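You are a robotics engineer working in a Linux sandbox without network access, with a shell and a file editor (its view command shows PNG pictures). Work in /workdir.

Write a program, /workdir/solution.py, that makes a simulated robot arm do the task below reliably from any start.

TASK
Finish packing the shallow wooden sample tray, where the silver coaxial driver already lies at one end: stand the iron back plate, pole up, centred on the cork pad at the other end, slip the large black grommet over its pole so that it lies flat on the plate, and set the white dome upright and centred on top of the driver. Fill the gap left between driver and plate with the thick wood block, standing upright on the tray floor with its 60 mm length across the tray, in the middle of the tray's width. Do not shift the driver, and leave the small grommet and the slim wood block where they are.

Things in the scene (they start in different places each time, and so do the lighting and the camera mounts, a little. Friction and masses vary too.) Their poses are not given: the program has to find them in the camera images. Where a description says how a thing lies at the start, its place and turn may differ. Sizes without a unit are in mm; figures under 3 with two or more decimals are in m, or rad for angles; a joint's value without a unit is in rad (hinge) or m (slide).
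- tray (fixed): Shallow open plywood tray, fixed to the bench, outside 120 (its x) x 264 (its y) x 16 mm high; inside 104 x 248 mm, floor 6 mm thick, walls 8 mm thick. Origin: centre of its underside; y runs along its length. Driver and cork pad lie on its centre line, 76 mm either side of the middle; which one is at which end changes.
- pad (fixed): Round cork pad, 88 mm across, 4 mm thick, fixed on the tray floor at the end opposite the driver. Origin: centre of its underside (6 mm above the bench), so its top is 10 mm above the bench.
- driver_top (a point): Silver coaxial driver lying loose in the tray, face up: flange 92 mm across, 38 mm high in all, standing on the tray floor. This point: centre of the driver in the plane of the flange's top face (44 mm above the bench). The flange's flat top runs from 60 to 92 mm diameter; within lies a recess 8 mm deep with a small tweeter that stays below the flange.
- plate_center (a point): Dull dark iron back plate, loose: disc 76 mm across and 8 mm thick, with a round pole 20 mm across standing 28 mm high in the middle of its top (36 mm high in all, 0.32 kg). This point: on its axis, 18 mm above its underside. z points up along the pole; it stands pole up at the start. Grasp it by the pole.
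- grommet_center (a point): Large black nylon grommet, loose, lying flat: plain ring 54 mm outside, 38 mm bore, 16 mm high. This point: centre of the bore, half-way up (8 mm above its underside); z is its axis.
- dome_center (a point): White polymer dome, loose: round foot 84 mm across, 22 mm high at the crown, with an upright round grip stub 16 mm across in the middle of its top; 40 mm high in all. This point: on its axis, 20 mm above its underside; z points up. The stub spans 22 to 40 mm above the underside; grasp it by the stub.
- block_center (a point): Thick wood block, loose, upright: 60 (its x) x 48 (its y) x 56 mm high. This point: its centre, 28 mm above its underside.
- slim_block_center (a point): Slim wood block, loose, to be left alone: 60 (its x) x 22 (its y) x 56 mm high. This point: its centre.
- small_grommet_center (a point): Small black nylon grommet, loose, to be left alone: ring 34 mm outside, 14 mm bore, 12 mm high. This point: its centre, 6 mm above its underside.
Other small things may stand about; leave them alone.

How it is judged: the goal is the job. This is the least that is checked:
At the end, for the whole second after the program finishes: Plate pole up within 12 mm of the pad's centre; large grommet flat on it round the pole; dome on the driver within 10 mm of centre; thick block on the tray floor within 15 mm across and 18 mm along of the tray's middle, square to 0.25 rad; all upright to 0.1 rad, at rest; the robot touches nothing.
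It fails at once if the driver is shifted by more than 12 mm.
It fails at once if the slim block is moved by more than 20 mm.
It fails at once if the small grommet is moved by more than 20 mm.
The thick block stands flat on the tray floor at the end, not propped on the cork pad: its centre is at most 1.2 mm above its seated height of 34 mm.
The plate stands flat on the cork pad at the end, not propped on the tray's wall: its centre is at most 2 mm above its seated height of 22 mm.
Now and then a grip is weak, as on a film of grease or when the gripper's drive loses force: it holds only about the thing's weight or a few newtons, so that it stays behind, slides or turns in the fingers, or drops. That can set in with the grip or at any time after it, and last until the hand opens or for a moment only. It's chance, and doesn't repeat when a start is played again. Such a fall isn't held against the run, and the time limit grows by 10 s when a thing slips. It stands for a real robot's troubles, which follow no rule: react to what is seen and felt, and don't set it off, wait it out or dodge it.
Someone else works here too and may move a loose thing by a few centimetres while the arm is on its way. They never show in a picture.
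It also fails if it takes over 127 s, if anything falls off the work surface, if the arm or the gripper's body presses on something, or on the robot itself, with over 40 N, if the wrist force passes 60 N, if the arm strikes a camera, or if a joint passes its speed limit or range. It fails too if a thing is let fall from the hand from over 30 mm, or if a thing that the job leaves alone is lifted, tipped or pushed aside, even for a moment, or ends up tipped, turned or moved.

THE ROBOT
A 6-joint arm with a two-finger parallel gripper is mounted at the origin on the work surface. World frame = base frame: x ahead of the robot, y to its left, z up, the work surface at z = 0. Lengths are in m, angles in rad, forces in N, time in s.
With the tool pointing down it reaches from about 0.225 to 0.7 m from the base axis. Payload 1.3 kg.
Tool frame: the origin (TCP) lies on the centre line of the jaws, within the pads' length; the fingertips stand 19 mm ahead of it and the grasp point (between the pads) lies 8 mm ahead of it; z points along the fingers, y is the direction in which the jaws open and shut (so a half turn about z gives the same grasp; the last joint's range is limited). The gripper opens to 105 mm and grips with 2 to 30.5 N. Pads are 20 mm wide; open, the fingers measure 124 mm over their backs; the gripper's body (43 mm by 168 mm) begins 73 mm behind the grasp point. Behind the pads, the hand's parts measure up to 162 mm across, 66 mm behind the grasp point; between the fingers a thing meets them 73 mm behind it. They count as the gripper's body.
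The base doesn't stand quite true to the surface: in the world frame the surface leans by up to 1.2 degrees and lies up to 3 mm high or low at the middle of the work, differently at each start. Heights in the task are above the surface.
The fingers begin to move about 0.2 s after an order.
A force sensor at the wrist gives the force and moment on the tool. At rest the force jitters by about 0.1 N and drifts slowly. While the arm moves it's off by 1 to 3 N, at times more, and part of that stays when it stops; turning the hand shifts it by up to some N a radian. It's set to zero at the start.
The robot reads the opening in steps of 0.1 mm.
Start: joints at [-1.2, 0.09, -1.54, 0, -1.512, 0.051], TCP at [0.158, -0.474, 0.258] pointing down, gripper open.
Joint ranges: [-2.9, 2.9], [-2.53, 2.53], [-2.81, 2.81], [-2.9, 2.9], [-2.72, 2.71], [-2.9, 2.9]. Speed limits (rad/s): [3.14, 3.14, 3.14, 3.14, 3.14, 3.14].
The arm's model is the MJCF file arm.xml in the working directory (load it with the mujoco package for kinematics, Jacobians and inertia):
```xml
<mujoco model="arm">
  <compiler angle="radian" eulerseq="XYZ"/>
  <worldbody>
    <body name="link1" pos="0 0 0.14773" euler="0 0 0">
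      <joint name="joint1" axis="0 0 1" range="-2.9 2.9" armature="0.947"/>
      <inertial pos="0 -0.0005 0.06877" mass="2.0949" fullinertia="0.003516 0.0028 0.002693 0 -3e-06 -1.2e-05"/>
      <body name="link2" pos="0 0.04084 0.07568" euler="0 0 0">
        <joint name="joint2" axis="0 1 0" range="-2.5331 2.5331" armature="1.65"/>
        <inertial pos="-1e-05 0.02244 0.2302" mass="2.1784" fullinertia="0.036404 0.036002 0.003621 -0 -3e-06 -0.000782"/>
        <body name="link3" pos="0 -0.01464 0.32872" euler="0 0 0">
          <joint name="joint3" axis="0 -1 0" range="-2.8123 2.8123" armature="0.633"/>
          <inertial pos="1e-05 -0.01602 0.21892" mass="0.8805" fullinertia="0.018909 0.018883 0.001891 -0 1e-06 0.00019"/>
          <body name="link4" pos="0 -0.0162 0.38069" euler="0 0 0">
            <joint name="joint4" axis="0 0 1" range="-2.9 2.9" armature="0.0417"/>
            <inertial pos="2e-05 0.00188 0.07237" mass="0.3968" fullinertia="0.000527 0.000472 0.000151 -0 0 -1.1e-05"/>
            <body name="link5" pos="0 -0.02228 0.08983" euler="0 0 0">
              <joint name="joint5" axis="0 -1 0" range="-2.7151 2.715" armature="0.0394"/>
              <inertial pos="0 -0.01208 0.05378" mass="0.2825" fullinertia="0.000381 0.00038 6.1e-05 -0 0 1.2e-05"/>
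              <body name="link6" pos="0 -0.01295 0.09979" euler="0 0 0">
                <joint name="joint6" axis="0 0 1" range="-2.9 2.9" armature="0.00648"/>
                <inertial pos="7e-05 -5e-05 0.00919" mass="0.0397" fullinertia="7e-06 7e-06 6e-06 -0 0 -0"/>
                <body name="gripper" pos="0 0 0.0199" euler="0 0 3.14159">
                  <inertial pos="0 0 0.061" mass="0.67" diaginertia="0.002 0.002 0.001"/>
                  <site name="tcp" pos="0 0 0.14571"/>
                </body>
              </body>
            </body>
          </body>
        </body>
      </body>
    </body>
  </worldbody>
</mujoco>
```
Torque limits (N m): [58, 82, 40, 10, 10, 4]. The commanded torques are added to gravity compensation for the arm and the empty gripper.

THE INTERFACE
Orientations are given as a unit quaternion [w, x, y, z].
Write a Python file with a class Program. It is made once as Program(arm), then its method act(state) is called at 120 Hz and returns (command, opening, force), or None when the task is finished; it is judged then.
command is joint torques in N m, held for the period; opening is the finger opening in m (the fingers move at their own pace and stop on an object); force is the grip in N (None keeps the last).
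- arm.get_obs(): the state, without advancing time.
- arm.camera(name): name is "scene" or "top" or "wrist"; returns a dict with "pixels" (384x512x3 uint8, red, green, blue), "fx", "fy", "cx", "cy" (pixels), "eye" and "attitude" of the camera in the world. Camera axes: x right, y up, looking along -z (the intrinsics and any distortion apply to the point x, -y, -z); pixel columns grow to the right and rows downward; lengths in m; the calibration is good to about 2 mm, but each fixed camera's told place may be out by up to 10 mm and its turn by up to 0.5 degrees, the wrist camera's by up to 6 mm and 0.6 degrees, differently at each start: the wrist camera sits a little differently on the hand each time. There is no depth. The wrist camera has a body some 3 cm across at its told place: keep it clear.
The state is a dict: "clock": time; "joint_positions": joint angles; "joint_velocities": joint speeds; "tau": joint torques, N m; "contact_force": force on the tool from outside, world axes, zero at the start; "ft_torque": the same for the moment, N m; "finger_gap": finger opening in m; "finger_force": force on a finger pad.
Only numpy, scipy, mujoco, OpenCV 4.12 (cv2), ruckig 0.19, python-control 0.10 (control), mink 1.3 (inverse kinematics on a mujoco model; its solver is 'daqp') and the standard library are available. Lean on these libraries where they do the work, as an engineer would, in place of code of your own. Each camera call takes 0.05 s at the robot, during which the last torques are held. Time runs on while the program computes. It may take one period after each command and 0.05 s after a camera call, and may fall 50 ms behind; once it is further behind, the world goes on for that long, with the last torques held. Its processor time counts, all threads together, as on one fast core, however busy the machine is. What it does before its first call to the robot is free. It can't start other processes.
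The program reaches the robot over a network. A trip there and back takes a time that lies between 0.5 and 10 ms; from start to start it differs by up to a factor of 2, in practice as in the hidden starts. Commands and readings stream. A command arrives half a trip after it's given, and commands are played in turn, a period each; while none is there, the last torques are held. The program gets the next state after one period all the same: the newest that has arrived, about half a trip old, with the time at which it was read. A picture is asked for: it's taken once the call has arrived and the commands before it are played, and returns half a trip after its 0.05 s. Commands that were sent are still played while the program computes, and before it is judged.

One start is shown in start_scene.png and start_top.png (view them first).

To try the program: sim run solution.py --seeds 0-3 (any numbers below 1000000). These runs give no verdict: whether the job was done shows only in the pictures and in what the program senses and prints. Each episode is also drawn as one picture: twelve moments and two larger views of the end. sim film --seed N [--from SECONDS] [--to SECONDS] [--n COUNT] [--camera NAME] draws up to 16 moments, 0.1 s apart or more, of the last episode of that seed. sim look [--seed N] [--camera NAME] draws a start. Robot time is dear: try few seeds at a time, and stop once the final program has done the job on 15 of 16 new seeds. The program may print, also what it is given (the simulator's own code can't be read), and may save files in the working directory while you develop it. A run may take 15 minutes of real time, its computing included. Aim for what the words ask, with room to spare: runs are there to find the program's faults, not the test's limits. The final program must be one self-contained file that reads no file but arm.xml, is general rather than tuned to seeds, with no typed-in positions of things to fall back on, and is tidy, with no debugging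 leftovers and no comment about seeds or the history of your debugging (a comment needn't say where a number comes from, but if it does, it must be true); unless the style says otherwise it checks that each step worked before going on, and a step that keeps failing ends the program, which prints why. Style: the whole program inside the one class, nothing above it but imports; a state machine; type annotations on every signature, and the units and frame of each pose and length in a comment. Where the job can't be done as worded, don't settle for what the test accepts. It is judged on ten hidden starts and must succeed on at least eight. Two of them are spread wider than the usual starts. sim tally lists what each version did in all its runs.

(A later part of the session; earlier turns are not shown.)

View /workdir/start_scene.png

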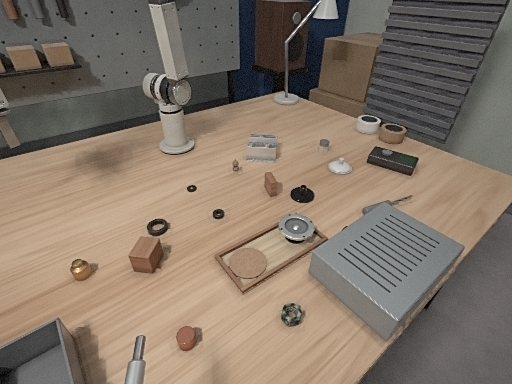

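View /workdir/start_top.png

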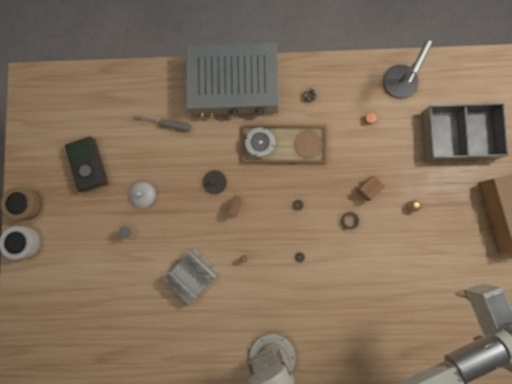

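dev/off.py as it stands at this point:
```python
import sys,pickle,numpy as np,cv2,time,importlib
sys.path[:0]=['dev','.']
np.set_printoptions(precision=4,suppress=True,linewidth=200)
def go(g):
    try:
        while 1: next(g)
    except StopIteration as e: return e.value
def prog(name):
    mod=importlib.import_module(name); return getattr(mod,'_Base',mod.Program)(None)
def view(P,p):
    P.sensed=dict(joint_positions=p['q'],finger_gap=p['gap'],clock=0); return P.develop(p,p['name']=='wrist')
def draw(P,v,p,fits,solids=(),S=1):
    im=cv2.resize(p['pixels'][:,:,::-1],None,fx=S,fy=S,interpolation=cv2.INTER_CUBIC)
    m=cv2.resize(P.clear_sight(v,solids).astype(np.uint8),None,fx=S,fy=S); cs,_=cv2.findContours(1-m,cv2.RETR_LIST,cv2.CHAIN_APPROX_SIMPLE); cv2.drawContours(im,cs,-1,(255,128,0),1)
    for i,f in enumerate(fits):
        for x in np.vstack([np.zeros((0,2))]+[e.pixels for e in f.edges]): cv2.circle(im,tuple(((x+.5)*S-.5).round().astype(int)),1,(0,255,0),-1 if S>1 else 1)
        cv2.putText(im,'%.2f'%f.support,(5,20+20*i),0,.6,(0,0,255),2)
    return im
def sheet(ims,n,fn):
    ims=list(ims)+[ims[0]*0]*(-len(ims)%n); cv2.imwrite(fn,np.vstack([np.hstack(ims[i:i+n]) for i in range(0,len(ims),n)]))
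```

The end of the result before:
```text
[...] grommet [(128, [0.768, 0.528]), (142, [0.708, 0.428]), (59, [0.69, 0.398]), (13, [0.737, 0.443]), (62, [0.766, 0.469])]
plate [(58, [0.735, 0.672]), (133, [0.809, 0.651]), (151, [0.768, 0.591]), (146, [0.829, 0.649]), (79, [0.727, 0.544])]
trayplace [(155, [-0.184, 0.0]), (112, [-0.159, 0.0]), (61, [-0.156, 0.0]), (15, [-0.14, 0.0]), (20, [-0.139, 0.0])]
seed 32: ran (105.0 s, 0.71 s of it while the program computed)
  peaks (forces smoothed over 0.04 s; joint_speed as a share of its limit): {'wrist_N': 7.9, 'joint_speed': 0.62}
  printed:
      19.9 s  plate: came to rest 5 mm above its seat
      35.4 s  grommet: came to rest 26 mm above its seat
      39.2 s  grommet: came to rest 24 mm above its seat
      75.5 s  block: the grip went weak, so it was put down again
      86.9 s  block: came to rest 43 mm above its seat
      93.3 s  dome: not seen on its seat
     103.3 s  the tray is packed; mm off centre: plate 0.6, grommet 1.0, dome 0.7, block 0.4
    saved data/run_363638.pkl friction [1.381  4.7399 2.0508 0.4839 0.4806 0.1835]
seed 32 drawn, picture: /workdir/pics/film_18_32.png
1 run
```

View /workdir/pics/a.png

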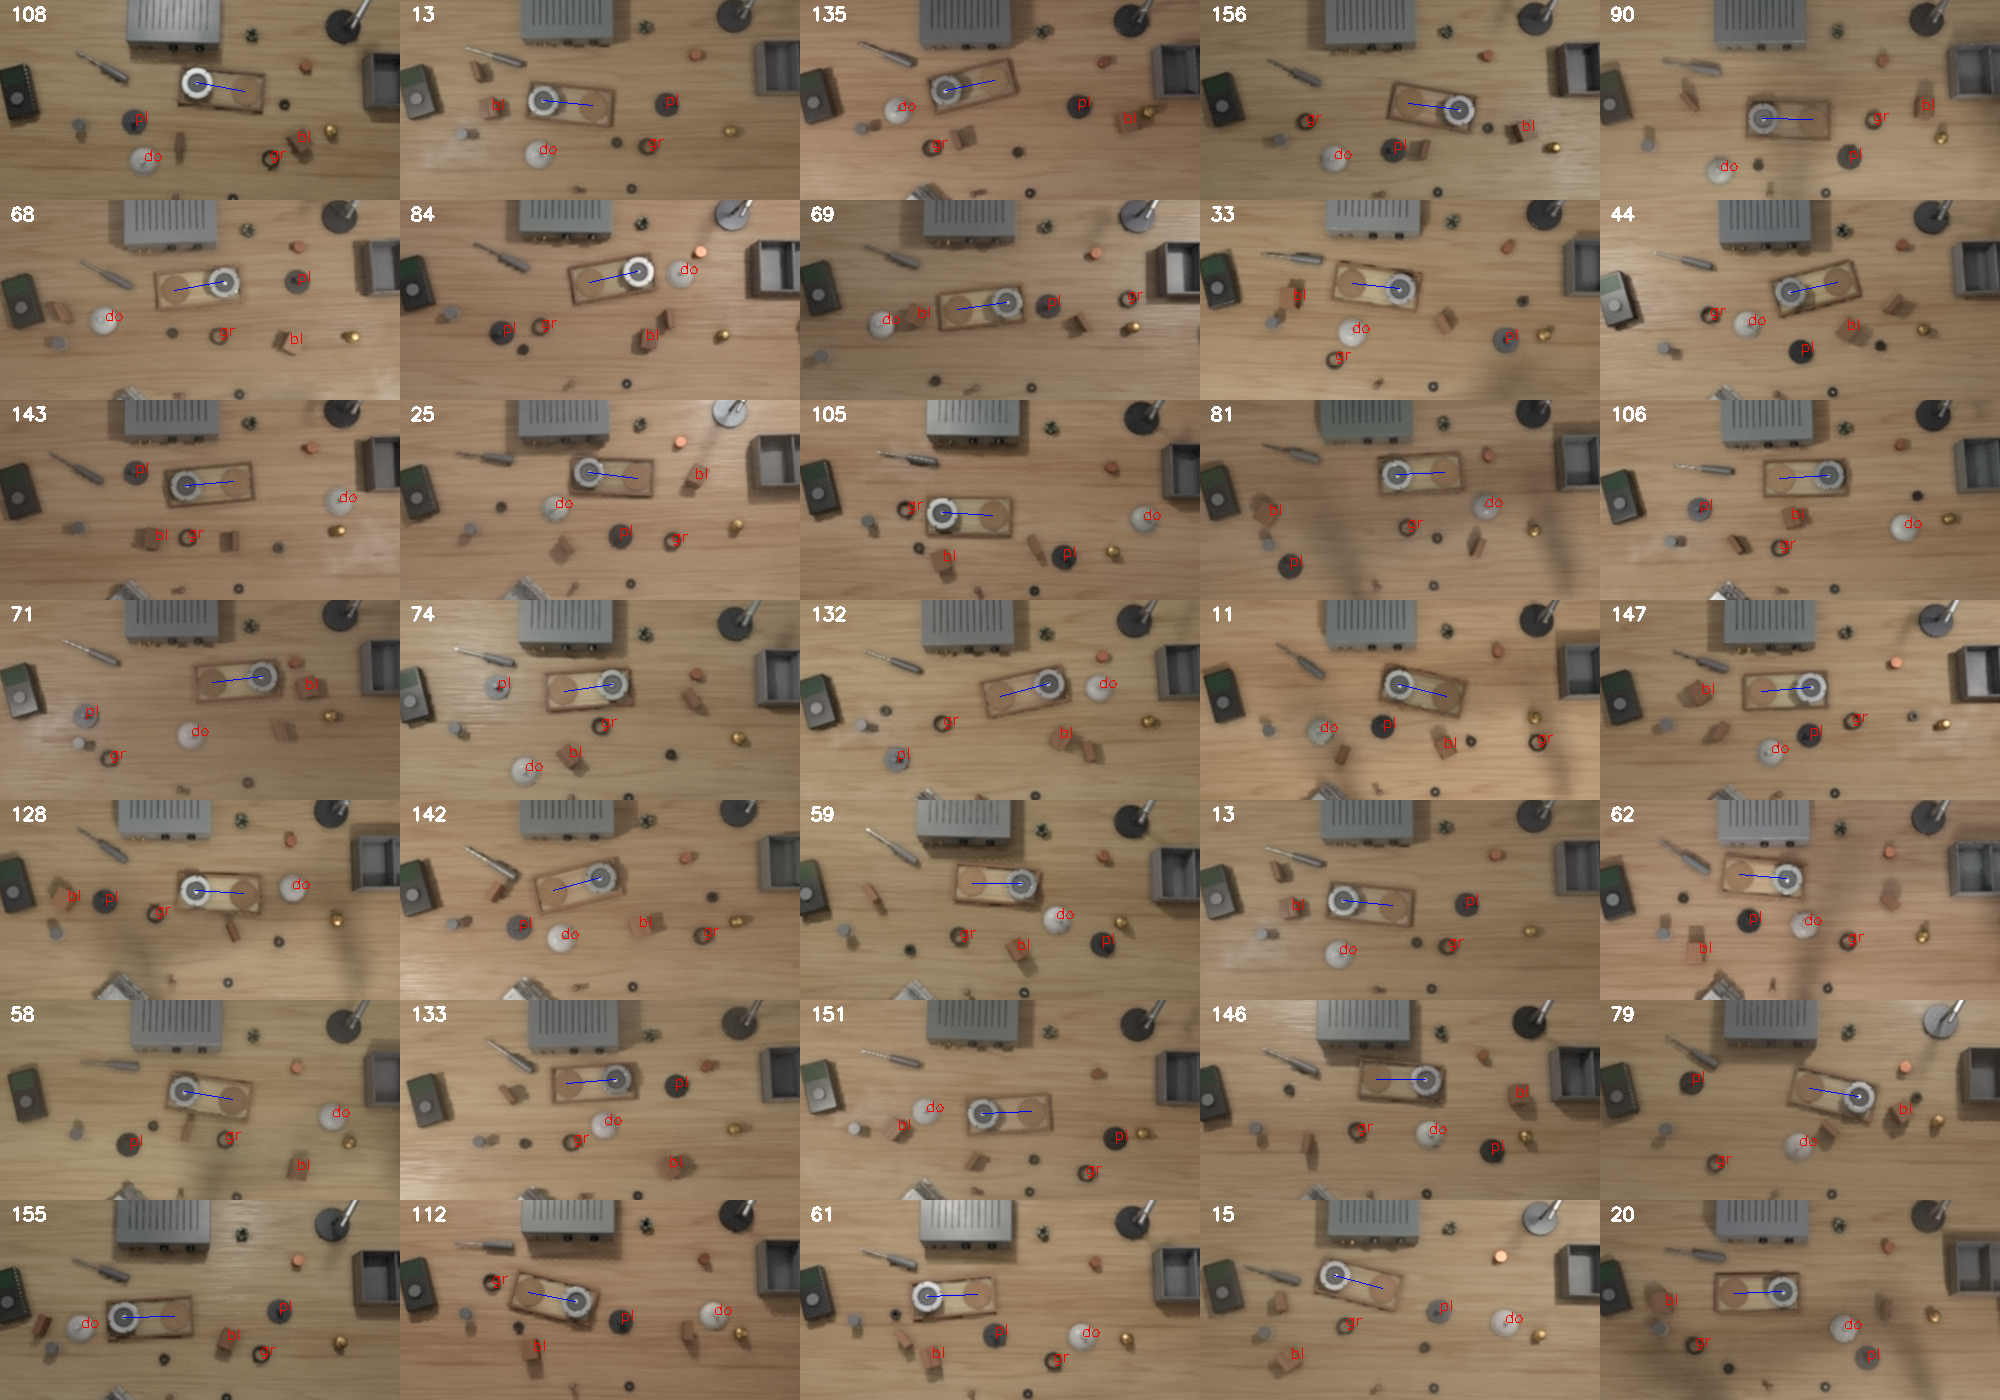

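```bash
cd /workdir; for s in 74 143 135; do sim run dev/logged.py --seeds $s; done
cat > dev/mins.py <<'E'
from off import *
import glob,os
for fn in sorted(glob.glob('data/run_*.pkl'),key=os.path.getmtime)[-3:]:
  log,pics,ex,fits=pickle.load(open(fn,'rb')); print(fn,' '.join('%s %.2f'%(p['tag'][:3]+p['tag'].split(':')[1][:2],max([f[5] for f in fits if f[0]==i][:(1 if p['tag'][:3]=='CAL' else 99)] or [-1])) for i,p in enumerate(pics) if i>1))
E
python dev/mins.py
```

```text
seed 74: ran (58.23 s, 1.0 s of it while the program computed)
  peaks (forces smoothed over 0.04 s; joint_speed as a share of its limit): {'wrist_N': 3.91, 'joint_speed': 0.6}
  printed:
      56.8 s  the tray is packed; mm off centre: plate 0.3, grommet 1.0, dome 0.7, block 0.3
    saved data/run_368011.pkl friction [1.7834 4.6389 1.9718 0.411  0.4855 0.1724]
seed 74 drawn, picture: /workdir/pics/film_19_74.png
1 run
seed 143: ran (60.03 s, 0.53 s of it while the program computed)
  peaks (forces smoothed over 0.04 s; joint_speed as a share of its limit): {'wrist_N': 4.73, 'joint_speed': 0.64}
  printed:
      58.6 s  the tray is packed; mm off centre: plate 0.3, grommet 1.0, dome 0.0, block 0.1
    saved data/run_384929.pkl friction [1.6515 5.4776 1.9932 0.4157 0.4966 0.1863]
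seed 143 drawn, picture: /workdir/pics/film_20_143.png
1 run
seed 135: ran (60.22 s, 0.59 s of it while the program computed)
  peaks (forces smoothed over 0.04 s; joint_speed as a share of its limit): {'wrist_N': 3.62, 'joint_speed': 0.6}
  printed:
      58.8 s  the tray is packed; mm off centre: plate 0.4, grommet 0.7, dome 1.4, block 0.2
    saved data/run_356181.pkl friction [1.7767 5.849  1.9734 0.4155 0.4958 0.1905]
seed 135 drawn, picture: /workdir/pics/film_21_135.png
1 run
data/run_368011.pkl CALtr 0.97 CALtr 0.94 CALtr 1.00 CALtr 1.00 CALtr 0.98 FINpl 1.00 APPpl 1.00 CARpl 1.00 CHEpl 1.00 FINgr 1.00 APPgr 0.99 CARgr 0.96 CHEgr 1.00 FINdo 1.00 APPdo 1.00 CARdo 1.00 CHEdo 1.00 FINbl 1.00 APPbl 1.00 CARbl 1.00 CHEbl 1.00
data/run_384929.pkl CALtr 0.98 CALtr 1.00 CALtr 0.98 CALtr 0.97 CALtr 1.00 FINpl 1.00 APPpl 1.00 CARpl 0.92 CHEpl 1.00 FINgr 1.00 APPgr 0.99 CARgr 0.90 CHEgr 1.00 FINdo 1.00 APPdo 1.00 CARdo 1.00 CHEdo 1.00 FINbl 0.99 APPbl 0.92 CARbl 1.00 CHEbl 1.00
data/run_356181.pkl CALtr 0.88 CALtr 0.85 CALtr 0.88 CALtr 0.82 CALtr 0.92 FINpl 1.00 APPpl 1.00 CARpl 1.00 CHEpl 1.00 FINgr 1.00 APPgr 1.00 CARgr 0.75 CHEgr 1.00 FINdo 1.00 APPdo 1.00 CARdo 1.00 CHEdo 0.97 FINbl 1.00 APPbl 1.00 CARbl 0.89 CHEbl 1.00
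```

```bash
cd /workdir; sed -n '208,500p' solution.py
```

```bash
cd /workdir; sed -n '500,790p' solution.py; awk 'length>120{print NR": "length}' solution.py; python - <<'E'
import ast
t=ast.parse(open('solution.py').read()); src=open('solution.py').read()
for n in ast.walk(t):
    if isinstance(n,ast.FunctionDef):
        if n.returns is None or any(a.annotation is None and a.arg!='self' for a in n.args.args): print('unannotated',n.name)
        if src.count(n.name)<2: print('unused',n.name)
print([type(n).__name__ for n in t.body][-3:])
E
```

```text
    # ---------------------------------------------------------------- the state machine

    def run(self) -> Generator[None, None, None]:
        """Run the method named after each state in turn, and leave the hand clear of the work."""
        while self.state not in (self.State.DONE, self.State.FAILED):
            self.state = yield from getattr(self, self.state.name.lower())()
        yield from self.rise()
        yield from self.settle()
        if self.state is self.State.DONE:
            errors = (f"{name} {self.apart(self.poses[name], self.seat(name)) * 1000:.1f}" for name in self.PARTS)
            self.report(f"the tray is packed; mm off centre: {', '.join(errors)}")
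        else:
            self.report("giving up")

    def report(self, message: str) -> None:
        print(f"{self.sensed['clock']:6.1f} s  {message}")

    def retry(self, why: str, state: State) -> State:
        """Note a step that failed. Go on with `state`, unless the same part has failed too often."""
        self.report(f"{self.name}: {why}")
        self.failures[self.name] += 1
        return state if self.failures[self.name] <= self.RETRIES else self.State.FAILED

    def survey(self) -> Generator[None, None, State]:
        """From the start pose, find the tray and the unpacked parts roughly in the top camera's picture."""
        if self.home is None:
            self.home = self.hand()
            view = yield from self.look()
            self.eye = np.linalg.inv(view.hand) @ view.told
        else:
            yield from self.rise()
            yield from self.move(self.home)
        view = yield from self.look("top")
        ahead = np.array([self.REACH[1] / 2, 0, 0, 0, 0, 0])
        if not self.calibrated:
            score, self.tray = yield from self.search_tray(view, ahead, self.REACH[1])
            self.driver = self.in_tray(self.END, self.FLOOR)
            if score < 0.02:
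                return self.retry("not in the top picture", self.State.SURVEY)
        taken = [self.driver] + ([] if self.handled else [self.in_tray(-self.END, 0)])
        for name in reversed(self.waiting()):  # the dome before the plate, which can glare as brightly
            matches = yield from self.search(view, name, ahead, self.REACH[1])
            matches = [(score, pose) for score, pose in matches
                       if score > 0.4 and all(self.apart(pose, place) > 0.04 for place in taken)]
            self.leads[name] = [pose for _, pose in matches[:2]]
            taken += [pose for score, pose in matches[:1] if score > 0.8]
            if name in self.handled:
                self.leads[name].append(self.seat(name))
        self.map_cells = self.cells(ahead, self.REACH[1])
        self.map = self.flatten(view, self.likeness(view, "clutter"), self.map_cells, 0.02)
        return self.State.CHOOSE if self.calibrated else self.State.CALIBRATE

    def calibrate(self) -> Generator[None, None, State]:
        """Look at the tray from several sides; solve for it, the driver, the bench and the camera's mount."""
        sightings = []
        for yaw, distance, roll, pitch in self.CALIBRATION_VIEWS:
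            yield from self.move(self.viewpoint(self.tray, self.facing(self.tray) + yaw, distance, roll, pitch))
            view = yield from self.look()
            _, guess = yield from self.search_tray(view, self.driver, 0.05)
            bulk = self.solid(self.DRIVER_BULK, self.shifted(guess, y=self.END, z=self.FLOOR))
            tray = yield from self.fit([view], self.TRAY, guess, self.UNCALIBRATED, (bulk,))
            guess = self.shifted(tray.pose, y=self.END, z=self.FLOOR)
            driver = yield from self.fit([view], self.DRIVER, guess, self.LYING)
            if tray.support > 0.4 and driver.support > self.SEEN:  # pad or walls may blend in with the wood
                sightings.append((view, tray.edges + driver.edges))
                self.tray = tray.pose * self.FLAT
                self.driver = self.in_tray(self.END, self.FLOOR)
        if len(sightings) < len(self.CALIBRATION_VIEWS) - 1:
            return self.retry("not seen well enough by the wrist camera", self.State.SURVEY)

        def residuals(unknowns: ndarray) -> ndarray:
            """Unknowns: mount pose, tray pose in the world, driver in the tray frame (m), each outline's bias (px)."""
            mount, tray = self.frame(unknowns[:6]), self.frame(unknowns[6:12])
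            driver = tray @ self.frame(np.r_[unknowns[12:15], 0, 0, 0])
            frames = [tray] * len(self.TRAY) + [driver] * len(self.DRIVER)
            misses = []
            for view, outlines in sightings:
                to_camera = np.linalg.inv(view.told @ mount)
                misses += [self.misses(view, to_camera @ frame, edges) + bias
                           for frame, edges, bias in zip(frames, outlines, unknowns[15:])]
            priors = np.r_[unknowns[:6] / 0.005, unknowns[9:11] / 0.012, unknowns[15:]]
            return np.r_[np.concatenate(misses) / self.EDGE_ERROR, priors]

        start = np.r_[np.zeros(6), self.tray, 0, self.END, self.FLOOR, np.zeros(len(self.TRAY + self.DRIVER))]
        solution = least_squares(residuals, start, method="lm", xtol=1e-5, ftol=1e-4)
        if np.std(solution.fun) * self.EDGE_ERROR > 1.5:
            return self.retry("the calibration views disagree", self.State.SURVEY)
        self.mount = self.frame(solution.x[:6])
        self.tray = solution.x[6:12] * self.FLAT
        self.bench = self.frame(solution.x[6:12]) @ np.linalg.inv(self.frame(self.tray))
        self.driver = self.shifted(self.tray, *solution.x[12:14], z=self.FLOOR)
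        self.calibrated = True
        return self.State.CHOOSE

    def choose(self) -> Generator[None, None, State]:
        """Take up the first part that isn't packed yet."""
        yield
        if not self.waiting():
            return self.State.DONE if self.checked else self.State.CHECK
        self.name = self.waiting()[0]
        return self.State.FIND

    def find(self) -> Generator[None, None, State]:
        """Look straight down on the part's likeliest place, measure its pose and choose the grip."""
        if not self.leads[self.name]:
            return self.retry("not found", self.State.SURVEY)
        lead = self.leads[self.name].pop(0)
        yield from self.rise()
        self.opening = self.OPEN
        for _ in range(3):
            azimuth = np.arctan2(lead[1], lead[0])
            yield from self.move(self.viewpoint(lead * self.FLAT, azimuth, 0.29, pitch=-0.16))
            self.overhead = yield from self.look()
            fit = yield from self.locate(self.overhead, lead)
            centred, lead = self.apart(fit.pose, lead) < 0.03, fit.pose
            if centred or fit.support < 0.4:
                break
        if self.name == "block" and self.name in self.handled and (yield from self.has_toppled(fit)):
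            self.report("block: it has toppled onto its side, and this program can't stand it up")
            return self.State.FAILED
        if fit.support < self.SEEN or not centred:
            return self.State.FIND
        self.poses[self.name] = fit.pose
        if self.is_seated(self.name, fit.pose):
            self.packed.add(self.name)
            return self.State.CHOOSE
        self.grip_pose = self.best_grip(np.r_[fit.pose[:3], 0, 0, fit.pose[5]])
        return self.State.APPROACH

    def approach(self) -> Generator[None, None, State]:
        """Hover over the part; make sure that it is still there, and measure its height or how it leans."""
        known = self.poses[self.name]
        self.leads[self.name].insert(0, known)
        yield from self.move(self.hover())
        view = yield from self.look()
        fit = yield from self.fit_lying(view, known)
        lies_flat = fit.support > 0.85 and self.apart(fit.pose, known) < 0.003 and self.lean(known) < 0.08
        if self.name in self.handled and not lies_flat:
            leaning = yield from self.fit_leaning([self.overhead, view], known)
            if leaning.support > self.SEEN and self.lean(leaning.pose) > 0.08:
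                self.poses[self.name] = leaning.pose
                self.grip_pose = self.best_grip(leaning.pose)
                return self.State.GRIP
        if fit.support < 0.5 or self.apart(fit.pose, known) > 0.005:
            return self.retry("no longer where it was seen", self.State.FIND)
        if self.ground(known) == 0:
            known[2] = yield from self.bench_height([self.overhead, view], known)
            self.grip_pose[2] = known[2] + self.PARTS[self.name].tips
        return self.State.GRIP

    def grip(self) -> Generator[None, None, State]:
        """Lower the fingers round the part, close them and lift it."""
        part, pose = self.PARTS[self.name], self.poses[self.name]
        self.opening = part.width + 2 * part.play
        yield from self.move(self.hover())
        yield from self.wait(1.0, lambda: self.sensed["finger_gap"] < self.opening + 0.004)
        self.handled.add(self.name)
        self.checked = False
        overlap = part.height - part.tips
        if (yield from self.lower(self.shifted(self.grip_pose, z=overlap + 0.004), self.grip_pose, 0.05)):
            if self.hand()[2] - self.grip_pose[2] > overlap - 0.008:
                yield from self.move(self.hover())
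                return self.retry("the fingers met something on the way down", self.State.FIND)
            yield from self.move(self.shifted(self.hand(), z=0.002))
        self.opening, self.squeeze = 0.0, part.squeeze
        yield from self.wait(0.3)
        yield from self.wait(0.8, lambda: not self.weak())
        yield from self.wait(0.1)
        if not -0.003 < self.sensed["finger_gap"] - part.width < 0.006:
            yield from self.let_go()
            return self.retry("the fingers didn't close on it", self.State.FIND)
        start = self.hand()
        x, _, z, _ = np.linalg.inv(self.frame(start)) @ self.frame(pose)[:, 3]
        self.gripped = self.held = np.array([x, 0, z, 0, 0, 0])
        self.goal, self.refusals = self.seat(self.name), 0
        self.clear_map(pose, part.shape[0].half[-1] + 0.03)
        if (yield from self.lift(lambda: self.lost() or self.weak())):
            return self.State.CARRY
        yield from self.move(self.hand())
        yield from self.wait(0.15)
        if self.lost():
            return self.dropped()
        yield from self.lower(self.hand(), start, 0.06, self.lost)
        yield from self.let_go()
        return self.retry("the grip went weak, so it was put down again", self.State.FIND)

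    def carry(self) -> Generator[None, None, State]:
        """Bring the part near its goal, see how it sits in the hand, and bring it over the goal."""
        stop = self.hand_for(self.goal)
        stop[:3] = *self.stopover(), self.CARRY_HEIGHT - self.held[2]
        if not (yield from self.move(stop, 0.7, stop=self.lost)):
            return self.dropped()
        view = yield from self.look()
        yield from self.measure_hold(view)
        over = self.hand_for(self.goal)
        over[2] += self.CARRY_HEIGHT - self.goal[2]
        if not (yield from self.move(over, 0.7, stop=self.lost)):
            return self.dropped()
        return self.State.SET_DOWN

    def set_down(self) -> Generator[None, None, State]:
        """Lower the part until it rests on something, and let go unless that is well above its goal.

        A weak grip lets the part slide up the fingers unfelt, so the descent also ends a little
        below the height at which the part must be down even in its first grip.
        """
        resting = self.hand_for(self.goal)
        deepest = resting + (self.held[2] - self.gripped[2] - 0.004) * self.UP
        yield from self.lower(resting + 0.015 * self.UP, deepest, 0.02, self.lost)
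        if self.lost():
            return self.dropped()
        excess = self.hand()[2] - resting[2]
        if excess > 0.005 and not self.putting_back():
            self.refusals += 1
            if self.putting_back():
                self.goal = self.poses[self.name]
            if not (yield from self.lift(self.lost)):
                return self.dropped()
            return self.retry(f"came to rest {excess * 1000:.0f} mm above its seat", self.State.CARRY)
        yield from self.let_go()
        self.leads[self.name].insert(0, self.goal)
        if not self.putting_back():
            self.poses[self.name] = self.goal
            self.packed.add(self.name)
        return self.State.CHECK

    def check(self) -> Generator[None, None, State]:
        """Look at the whole tray: any part that isn't on its seat goes back on the list."""
        yield from self.rise()
        self.opening = self.OPEN
        yield from self.move(self.viewpoint(self.tray, self.facing(self.tray), 0.29, pitch=-0.16))
        view = yield from self.look()
        self.checked = True
        if "dome" not in self.packed:
            driver = yield from self.fit([view], self.DRIVER, self.driver, self.LYING)
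            if driver.support > 0.85:
                self.driver[:2] = driver.pose[:2]
        for name in [name for name in self.PARTS if name in self.packed]:
            self.name, seat = name, self.seat(name)
            fit = yield from self.fit_lying(view, seat)
            if fit.support > self.SEEN:
                self.poses[name] = fit.pose
            if fit.support <= self.SEEN or not self.is_seated(name, fit.pose):
                self.packed.remove(name)
                self.leads[name].insert(0, self.poses[name])
                if self.retry("not seen on its seat", self.State.CHOOSE) is self.State.FAILED:
                    return self.State.FAILED
        return self.State.CHOOSE

    # ---------------------------------------------------------------- handling

    def waiting(self) -> list[str]:
        """The parts that are still to be packed, in the order of packing."""
        return [name for name in self.PARTS if name not in self.packed]

    def seat(self, name: str) -> ndarray:
        """The pose that a part should have in the end."""
        match name:
            case "plate":
                return self.in_tray(-self.END, 0.010)
            case "grommet":
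                return self.shifted(self.poses["plate"], z=0.008)
            case "dome":
                return self.shifted(self.driver, z=0.038)
            case _:  # midway between the pad's edge and the driver's, its length across the tray
                driver_edge = self.in_tray_frame(self.driver)[1] - self.DRIVER[0].half[0]
                pad_edge = self.PAD.y + self.PAD.half[0]
                return self.in_tray((driver_edge + pad_edge) / 2, self.FLOOR) + (0, 0, 0, 0, 0, np.pi / 2)

    def is_seated(self, name: str, pose: ndarray) -> bool:
        seat = self.seat(name)
        square = name != "block" or abs(self.wrap(pose[5] - seat[5], np.pi)) < 0.08
        return bool(self.apart(pose, seat) < self.PARTS[name].tolerance and self.lean(pose) < 0.08 and square)

    def ground(self, pose: ndarray) -> float:
        """The height (m above the bench) of the surface under a pose."""
        across, along = self.in_tray_frame(pose)
        if self.apart(pose, self.driver) < 0.04:
            return self.seat("dome")[2]
        if self.name != "plate" and "plate" in self.packed and self.apart(pose, self.poses["plate"]) < 0.035:
            return self.seat("grommet")[2]
        if np.hypot(across, along + self.END) < 0.044:
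            return self.seat("plate")[2]
        return self.FLOOR if abs(across) < 0.06 and abs(along) < 0.132 else 0.0

    def locate(self, view: View, near: ndarray) -> Generator[None, None, Fit]:
        """The best fit of the current part near a pose: lying flat or, if it may have fallen, leaning."""
        matches = yield from self.search(view, self.name, np.r_[near[:2], self.ground(near), 0, 0, 0], 0.11)
        guesses = [pose for score, pose in matches[:2] if score > 0.35] + [near]
        if self.apart(near, self.seat(self.name)) < 0.05:
            guesses.insert(0, self.seat(self.name))
        fits = []
        for guess in guesses:
```

```text
        for guess in guesses:
            fits.append((yield from self.fit_lying(view, guess)))
            if fits[-1].support > 0.8:
                return fits[-1]
        if self.name in self.handled and max(fit.support for fit in fits) < self.SEEN:
            for guess in guesses[:2]:
                fits.append((yield from self.fit_leaning([view], guess)))
        return max(fits, key=lambda fit: fit.support)

    def fit_lying(self, view: View, near: ndarray) -> Generator[None, None, Fit]:
        """Fit the current part, lying flat on whatever is under a pose."""
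        guess = np.r_[near[:2], self.ground(near), 0, 0, near[5]]
        if self.name in self.RINGS and self.apart(guess, self.seat(self.name)) < 0.02:
            return (yield from self.fit_rings(view, guess))
        return (yield from self.fit([view], self.PARTS[self.name].shape, guess, self.LYING, self.lookalikes()))

    def fit_leaning(self, views: list[View], near: ndarray) -> Generator[None, None, Fit]:
        """Fit the current part, propped up on one side near a pose."""
        shape, fits = self.PARTS[self.name].shape, []
        middle = self.shifted(near, z=shape[0].high / 2)
        for roll, pitch in ((0.22, 0), (-0.22, 0), (0, 0.22), (0, -0.22)):
            guess = np.r_[middle[:2], self.ground(near) + 0.006 + shape[0].high / 2, roll, pitch, near[5]]
            guess = self.shifted(guess, z=-shape[0].high / 2)
            fits.append((yield from self.fit(views, shape, guess, self.LEANING, self.lookalikes())))
        return max(fits, key=lambda fit: fit.support if self.lean(fit.pose) < 0.6 else -1.0)

    def has_toppled(self, upright: Fit) -> Generator[None, None, bool]:
        """Whether the block in the overhead picture fits much better lying on its side than upright."""
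        for turn in (0, np.pi / 2):
            guess = np.r_[upright.pose[:2], self.ground(upright.pose), 0, 0, upright.pose[5] + turn]
            fit = yield from self.fit([self.overhead], self.TOPPLED, guess, self.LYING, self.lookalikes())
            if fit.support > max(0.88, upright.support + 0.15):
                return True
        return False

    def lookalikes(self) -> tuple[ndarray, ...]:
        """Known solids (m, bench frame) of the current part's colour, whose edges could pass for its own."""
        if self.name == "block":
            return tuple(self.solid(self.WALL, self.shifted(self.tray, x=x)) for x in (-0.056, 0.056))
        if self.name == "plate" and "grommet" in self.packed:
            return (self.solid(self.PARTS["grommet"].shape[0], self.poses["grommet"]),)
        return ()

    def best_grip(self, pose: ndarray) -> ndarray:
        """The hand pose on the current part that keeps the fingers and the gripper's body clearest of clutter."""
        part, view = self.PARTS[self.name], self.overhead
        own = self.solid(self.Prism(tuple(np.add(part.shape[0].half, 0.002)), 0, part.shape[0].high), pose)
        clutter = cv2.blur(self.likeness(view, "clutter") * self.clear_sight(view, (own,)), (9, 9))
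        to_camera = np.linalg.inv(self.camera(view))
        # Points (m, hand frame) that the fingers sweep on their way down, and points under the body's ends.
        inside = part.width / 2 + part.play
        fingers = np.array([[(x, side * (inside + y), z) for x in (-0.014, 0, 0.014) for side in (-1, 1)
                             for y in (0, 0.01, 0.02) for z in (0, 0, 0.025, 0.05)]])
        body = np.array([[(x, y, 0.075) for x in (-0.025, 0.025) for y in (-0.09, -0.07, 0.07, 0.09)]])
        step = np.pi if len(part.shape[0].half) == 2 else np.pi / 12
        grips = []
        for yaw in np.arange(0, 2 * np.pi, step):
            hand = self.frame(pose) @ self.frame(np.array([0, 0, part.tips, 0, 0, yaw]))
            crowding = [self.sample(clutter, self.project(view, to_camera @ hand, points)).mean()
                        for points in (fingers, body)]
            turn = self.coordinates(hand)[5]
            if abs(turn) < self.TURN:
                grips.append((crowding[0] + 0.15 * crowding[1] + 0.01 * turn ** 2, self.pose(hand)))
        return min(grips, key=lambda grip: grip[0])[1]

    def hover(self) -> ndarray:
        """The hand pose from which the fingers go straight onto the current part."""
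        part = self.PARTS[self.name]
        over_part = part.height - part.tips + 0.025
        return self.shifted(self.grip_pose, z=max(self.HOVER_HEIGHT - self.grip_pose[2], over_part))

    def hand_for(self, pose: ndarray) -> ndarray:
        """The hand pose that gives the held part this pose, or one that looks the same."""
        is_round = len(self.PARTS[self.name].shape[0].half) == 1
        azimuth = np.arctan2(pose[1], pose[0])
        if is_round:
            yaw = self.grip_pose[5] if self.putting_back() else self.facing(pose)
        else:
            turn = np.clip(self.coordinates(self.hand_in_world())[5], -0.9, 0.9)
            yaw = azimuth + turn + self.wrap(pose[5] - azimuth - turn, np.pi)
        return self.pose(self.frame(np.r_[pose[:3], 0, 0, yaw]) @ np.linalg.inv(self.frame(self.held)))

    def measure_hold(self, view: View) -> Generator[None, None, None]:
        """Work out the held part's pose in the hand: as it was gripped, or slid and turned between the pads."""
        part = self.PARTS[self.name]
        hand = np.linalg.inv(self.bench) @ view.hand
        pivot = (part.height - self.gripped[2]) / 2  # the middle of the grip; m, part frame
        shape = tuple(prism._replace(low=prism.low - pivot, high=prism.high - pivot) for prism in part.shape)
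        centre = self.shifted(self.gripped, z=pivot)
        firm = yield from self.fit([view], shape, self.pose(hand @ self.frame(centre)), self.FIRM, in_hand=True)
        self.held = self.gripped
        if firm.support > 0.7:
            return
        fits = []
        for slide, pitch in itertools.product((0, -0.008, -0.016), (0, 0.2, -0.2, 0.45, -0.45)):
            guess = self.pose(hand @ self.frame(centre + (0, 0, slide, 0, pitch, 0)))
            fits.append((yield from self.fit([view], shape, guess, self.SLIPPED, in_hand=True)))
            if fits[-1].support > 0.9:
                break
        fit = max(fits, key=lambda fit: fit.support)
        seen = self.pose(np.linalg.inv(hand) @ self.frame(fit.pose)) * (1, 0, 1, 0, 1, 0)
        slide, turn = centre[2] - seen[2], seen[4]
        credible = fit.support > max(0.8, firm.support + 0.25) and slide < part.height + self.gripped[2] - 0.002
        if credible and (slide > 0.003 or abs(turn) > 0.1):
            self.held = self.shifted(seen, z=-pivot)
            self.report(f"{self.name}: has slid {slide * 1000:.0f} mm and turned {turn:.2f} rad in the fingers")

    def stopover(self) -> ndarray:
        """A place (x, y; m, bench frame) near the goal by way of which the part passes over the least clutter."""
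        start, goal = (self.coordinates(self.frame(pose))[:2] for pose in (self.hand(), self.goal))
        places = self.cells(self.goal, 0.18, 0.015).reshape(-1, 2)
        radii = np.linalg.norm(places, axis=1)
        beside_goal = np.linalg.norm(places - self.goal[:2], axis=1) > 0.09
        allowed = beside_goal & (radii > self.REACH[0] + 0.05) & (radii < max(start[1], goal[1]))
        polar = np.c_[np.arctan2(places[:, 1], places[:, 0]), radii][allowed]
        share = np.linspace(0, 1, 25)[:, None, None]
        route = np.concatenate([start + share * (polar - start), polar + share * (goal - polar)])
        route = route[..., 1:] * np.dstack([np.cos(route[..., 0]), np.sin(route[..., 0])])
        danger = cv2.blur(cv2.dilate(cv2.blur(self.map, (5, 5)), np.ones((21, 21))), (15, 15))
        crowding = self.sample(danger, (route - self.map_cells[0, 0]) / self.CELL)
        lengths = np.linalg.norm(np.diff(route, axis=0), axis=2)
        cost = np.sum(lengths * (0.05 + crowding[1:]), axis=0) + 0.15 * crowding[len(share)]
        return places[allowed][cost.argmin()]

    def clear_map(self, pose: ndarray, radius: float) -> None:
        """Mark the bench as free within `radius` m of a pose."""
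        centre = np.round((pose[:2] - self.map_cells[0, 0]) / self.CELL).astype(int)
        cv2.circle(self.map, centre.tolist(), round(radius / self.CELL), 0, -1)

    def lower(self, near: ndarray, end: ndarray, speed: float,
              stop: Callable[[], bool] = bool) -> Generator[None, None, bool]:
        """Lower the hand to one pose, then at `speed` m/s to another. True if a touch or `stop` halted it."""
        # Each leg: its end pose, its speed (m/s) and the rise in upward force that counts as a touch (N).
        for target, sink, limit in ((near, 0.08, 6.0), (end, speed, 3.5)):
            yield from self.wait(0.06)
            rest = np.mean(self.forces, axis=0)[2]
            if not (yield from self.move(target, 0.6, sink,
                                         lambda: stop() or np.mean(self.forces, axis=0)[2] - rest > limit)):
                self.halt()
                return True
        return False

    def lift(self, stop: Callable[[], bool]) -> Generator[None, None, bool]:
        """Raise the held part straight up to carrying height; False if `stop` ended the move early."""
        pose = self.hand()
        pose[2] = max(self.CARRY_HEIGHT - self.held[2], pose[2] + 0.03)
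        return (yield from self.move(pose, 0.6, stop=stop))

    def let_go(self) -> Generator[None, None, None]:
        """Open the fingers just clear of the part."""
        part = self.PARTS[self.name]
        self.opening = min(max(self.sensed["finger_gap"], part.width) + 2 * part.play, self.OPEN)
        yield from self.wait(1.5, lambda: self.sensed["finger_gap"] > self.opening - 0.002)

    def rise(self) -> Generator[None, None, None]:
        """Go straight up to the height at which the hand travels."""
        pose = self.hand()
        if pose[2] < self.TRAVEL_HEIGHT - 0.01:
            yield from self.move(np.r_[pose[:2], self.TRAVEL_HEIGHT, pose[3:]], 0.8)

    def lost(self) -> bool:
        """Whether the fingers have closed on nothing."""
        return bool(self.sensed["finger_gap"] < self.PARTS[self.name].width - 0.005)

    def weak(self) -> bool:
        """Whether the pads press much less than they were told to."""
        return bool(self.sensed["finger_force"] < 0.6 * self.squeeze)

    def putting_back(self) -> bool:
        """Whether the held part is on its way back to where it was picked up, to be gripped afresh."""
        return self.refusals >= 2

    def dropped(self) -> State:
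        """The part has left the fingers: it is sought under the hand first."""
        self.leads[self.name].insert(0, self.hand() * self.FLAT)
        return self.retry("slipped out of the fingers", self.State.FIND)

    def facing(self, pose: ndarray) -> float:
        """The hand's yaw (rad, bench frame) at a pose with the jaws along the tray and the camera outwards."""
        azimuth = np.arctan2(pose[1], pose[0])
        return azimuth + self.wrap(self.tray[5] - azimuth, np.pi)

    def viewpoint(self, target: ndarray, yaw: float, distance: float, roll: float = 0.0,
                  pitch: float = 0.0) -> ndarray:
        """The hand pose that shows a pose's origin from `distance` m, just above the picture's middle."""
        hand = np.array([0, 0, 0, roll, pitch, yaw])
        spot = self.frame(hand) @ self.eye @ np.array([0, -0.13 * distance, distance, 1])
        hand[:3] = target[:3] - spot[:3]
        return hand

    # ---------------------------------------------------------------- motion

    def halt(self) -> None:
        """Make the place where the arm is now its reference, at rest."""
        joints = np.array(self.sensed["joint_positions"])
        self.reference.update(joints)
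        self.wanted.extend([joints] * 4)
        self.path.current_position = self.coordinates(self.hand_in_world())
        self.path.current_velocity = self.path.current_acceleration = np.zeros(6)
        self.moving = False

    def head_for(self, pose: ndarray, pace: float = 1.0, sink: float = np.inf) -> None:
        """Start towards a hand pose, at a share of full speed and at most `sink` m/s vertically."""
        speed = self.SPEED * pace
        self.path.max_acceleration = 3 * speed
        self.path.max_jerk = 25 * speed
        speed[2] = min(speed[2], sink)
        self.path.max_velocity = speed
        self.path.target_position = self.coordinates(self.bench @ self.frame(pose))
        self.moving = True

    def move(self, pose: ndarray, pace: float = 1.0, sink: float = np.inf,
             stop: Callable[[], bool] = bool) -> Generator[None, None, bool]:
        """Move the hand to a pose; False if `stop` ended the move early."""
        self.head_for(pose, pace, sink)
        while self.moving:
            if stop():
                return False
            yield
        return True

    def wait(self, seconds: float, until: Callable[[], bool] = bool) -> Generator[None, None, None]:
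        end = self.sensed["clock"] + seconds
        while self.sensed["clock"] < end and not until():
            yield

    def settle(self) -> Generator[None, None, None]:
        """Wait for the arm to come to rest."""
        yield from self.wait(0.1)
        yield from self.wait(0.5, lambda: np.abs(self.sensed["joint_velocities"]).max() < 0.006)

    def advance(self) -> None:
        """Take one step along the path and turn it into a joint reference."""
        if self.moving:
            self.moving = self.planner.update(self.path, self.path_step) == ruckig.Result.Working
            self.path_step.pass_to_input(self.path)
            tool = self.frame_at(self.path.current_position) @ np.linalg.inv(self.FINGERTIPS)
            self.tool_task.set_target(mink.SE3.from_matrix(tool))
            for _ in range(2):
                velocity = mink.solve_ik(self.reference, [self.tool_task], self.PERIOD, "daqp",
                                         damping=1e-6, limits=self.joint_limits)
                self.reference.integrate_inplace(velocity, self.PERIOD)
        self.wanted.append(self.reference.q.copy())

    def servo(self) -> ndarray:
        """Computed-torque control with learnt dry friction. The feedforward leads by the network's delay."""
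        self.data.qpos[:] = self.sensed["joint_positions"]
        self.data.qvel[:] = self.sensed["joint_velocities"]
        mujoco.mj_forward(self.model, self.data)
        inertia = np.zeros((6, 6))
        mujoco.mj_fullM(self.model, self.data, inertia)
        speeds = np.diff(self.wanted, axis=0) / self.PERIOD
        acceleration = (speeds[2] - speeds[1]) / self.PERIOD
        error = self.wanted[1] - self.data.qpos
        feedback = inertia @ (420 * error + 29 * ((speeds[0] + speeds[1]) / 2 - self.data.qvel))
        sliding = np.tanh(speeds[2] / 0.005)
        self.integral = np.clip(self.integral + 1200 * np.diag(inertia) * error * self.PERIOD,
                                -0.2 * self.TORQUE, 0.2 * self.TORQUE)
        self.friction = np.clip(self.friction + 3 * feedback * sliding * self.PERIOD,
                                0.4 * self.DRY_FRICTION, 2 * self.DRY_FRICTION)
        push = sliding + 0.7 * (1 - np.abs(sliding)) * np.tanh(error / self.STICKING)
        torque = (inertia @ acceleration + self.data.qfrc_bias + self.VISCOUS_FRICTION * speeds[2]
                  + self.friction * push + feedback + self.integral)
        return np.clip(torque, -self.TORQUE, self.TORQUE)

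    # ---------------------------------------------------------------- frames

    @staticmethod
    def frame(pose: ndarray) -> ndarray:
        frame = np.eye(4)
        frame[:3, :3] = Rotation.from_euler("xyz", pose[3:]).as_matrix()
        frame[:3, 3] = pose[:3]
        return frame

    @staticmethod
    def pose(frame: ndarray) -> ndarray:
        return np.r_[frame[:3, 3], Rotation.from_matrix(frame[:3, :3]).as_euler("xyz")]

    @staticmethod
    def wrap(angle: Any, period: float = 2 * np.pi) -> Any:
        return (angle + period / 2) % period - period / 2

    def coordinates(self, hand: ndarray) -> ndarray:
        """Path coordinates of a hand frame in the world: azimuth, radius, z, roll, pitch, yaw less azimuth."""
        x, y, z, roll, pitch, yaw = self.pose(hand)
        azimuth = np.arctan2(y, x)
        return np.array([azimuth, np.hypot(x, y), z, roll, pitch, self.wrap(yaw - azimuth)])

    def frame_at(self, coordinates: list[float]) -> ndarray:
        """The hand frame in the world at these path coordinates."""
        azimuth, radius, z, roll, pitch, turn = coordinates
unused __init__
unused survey
unused approach
unused set_down
['ImportFrom', 'ImportFrom', 'ClassDef']
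```

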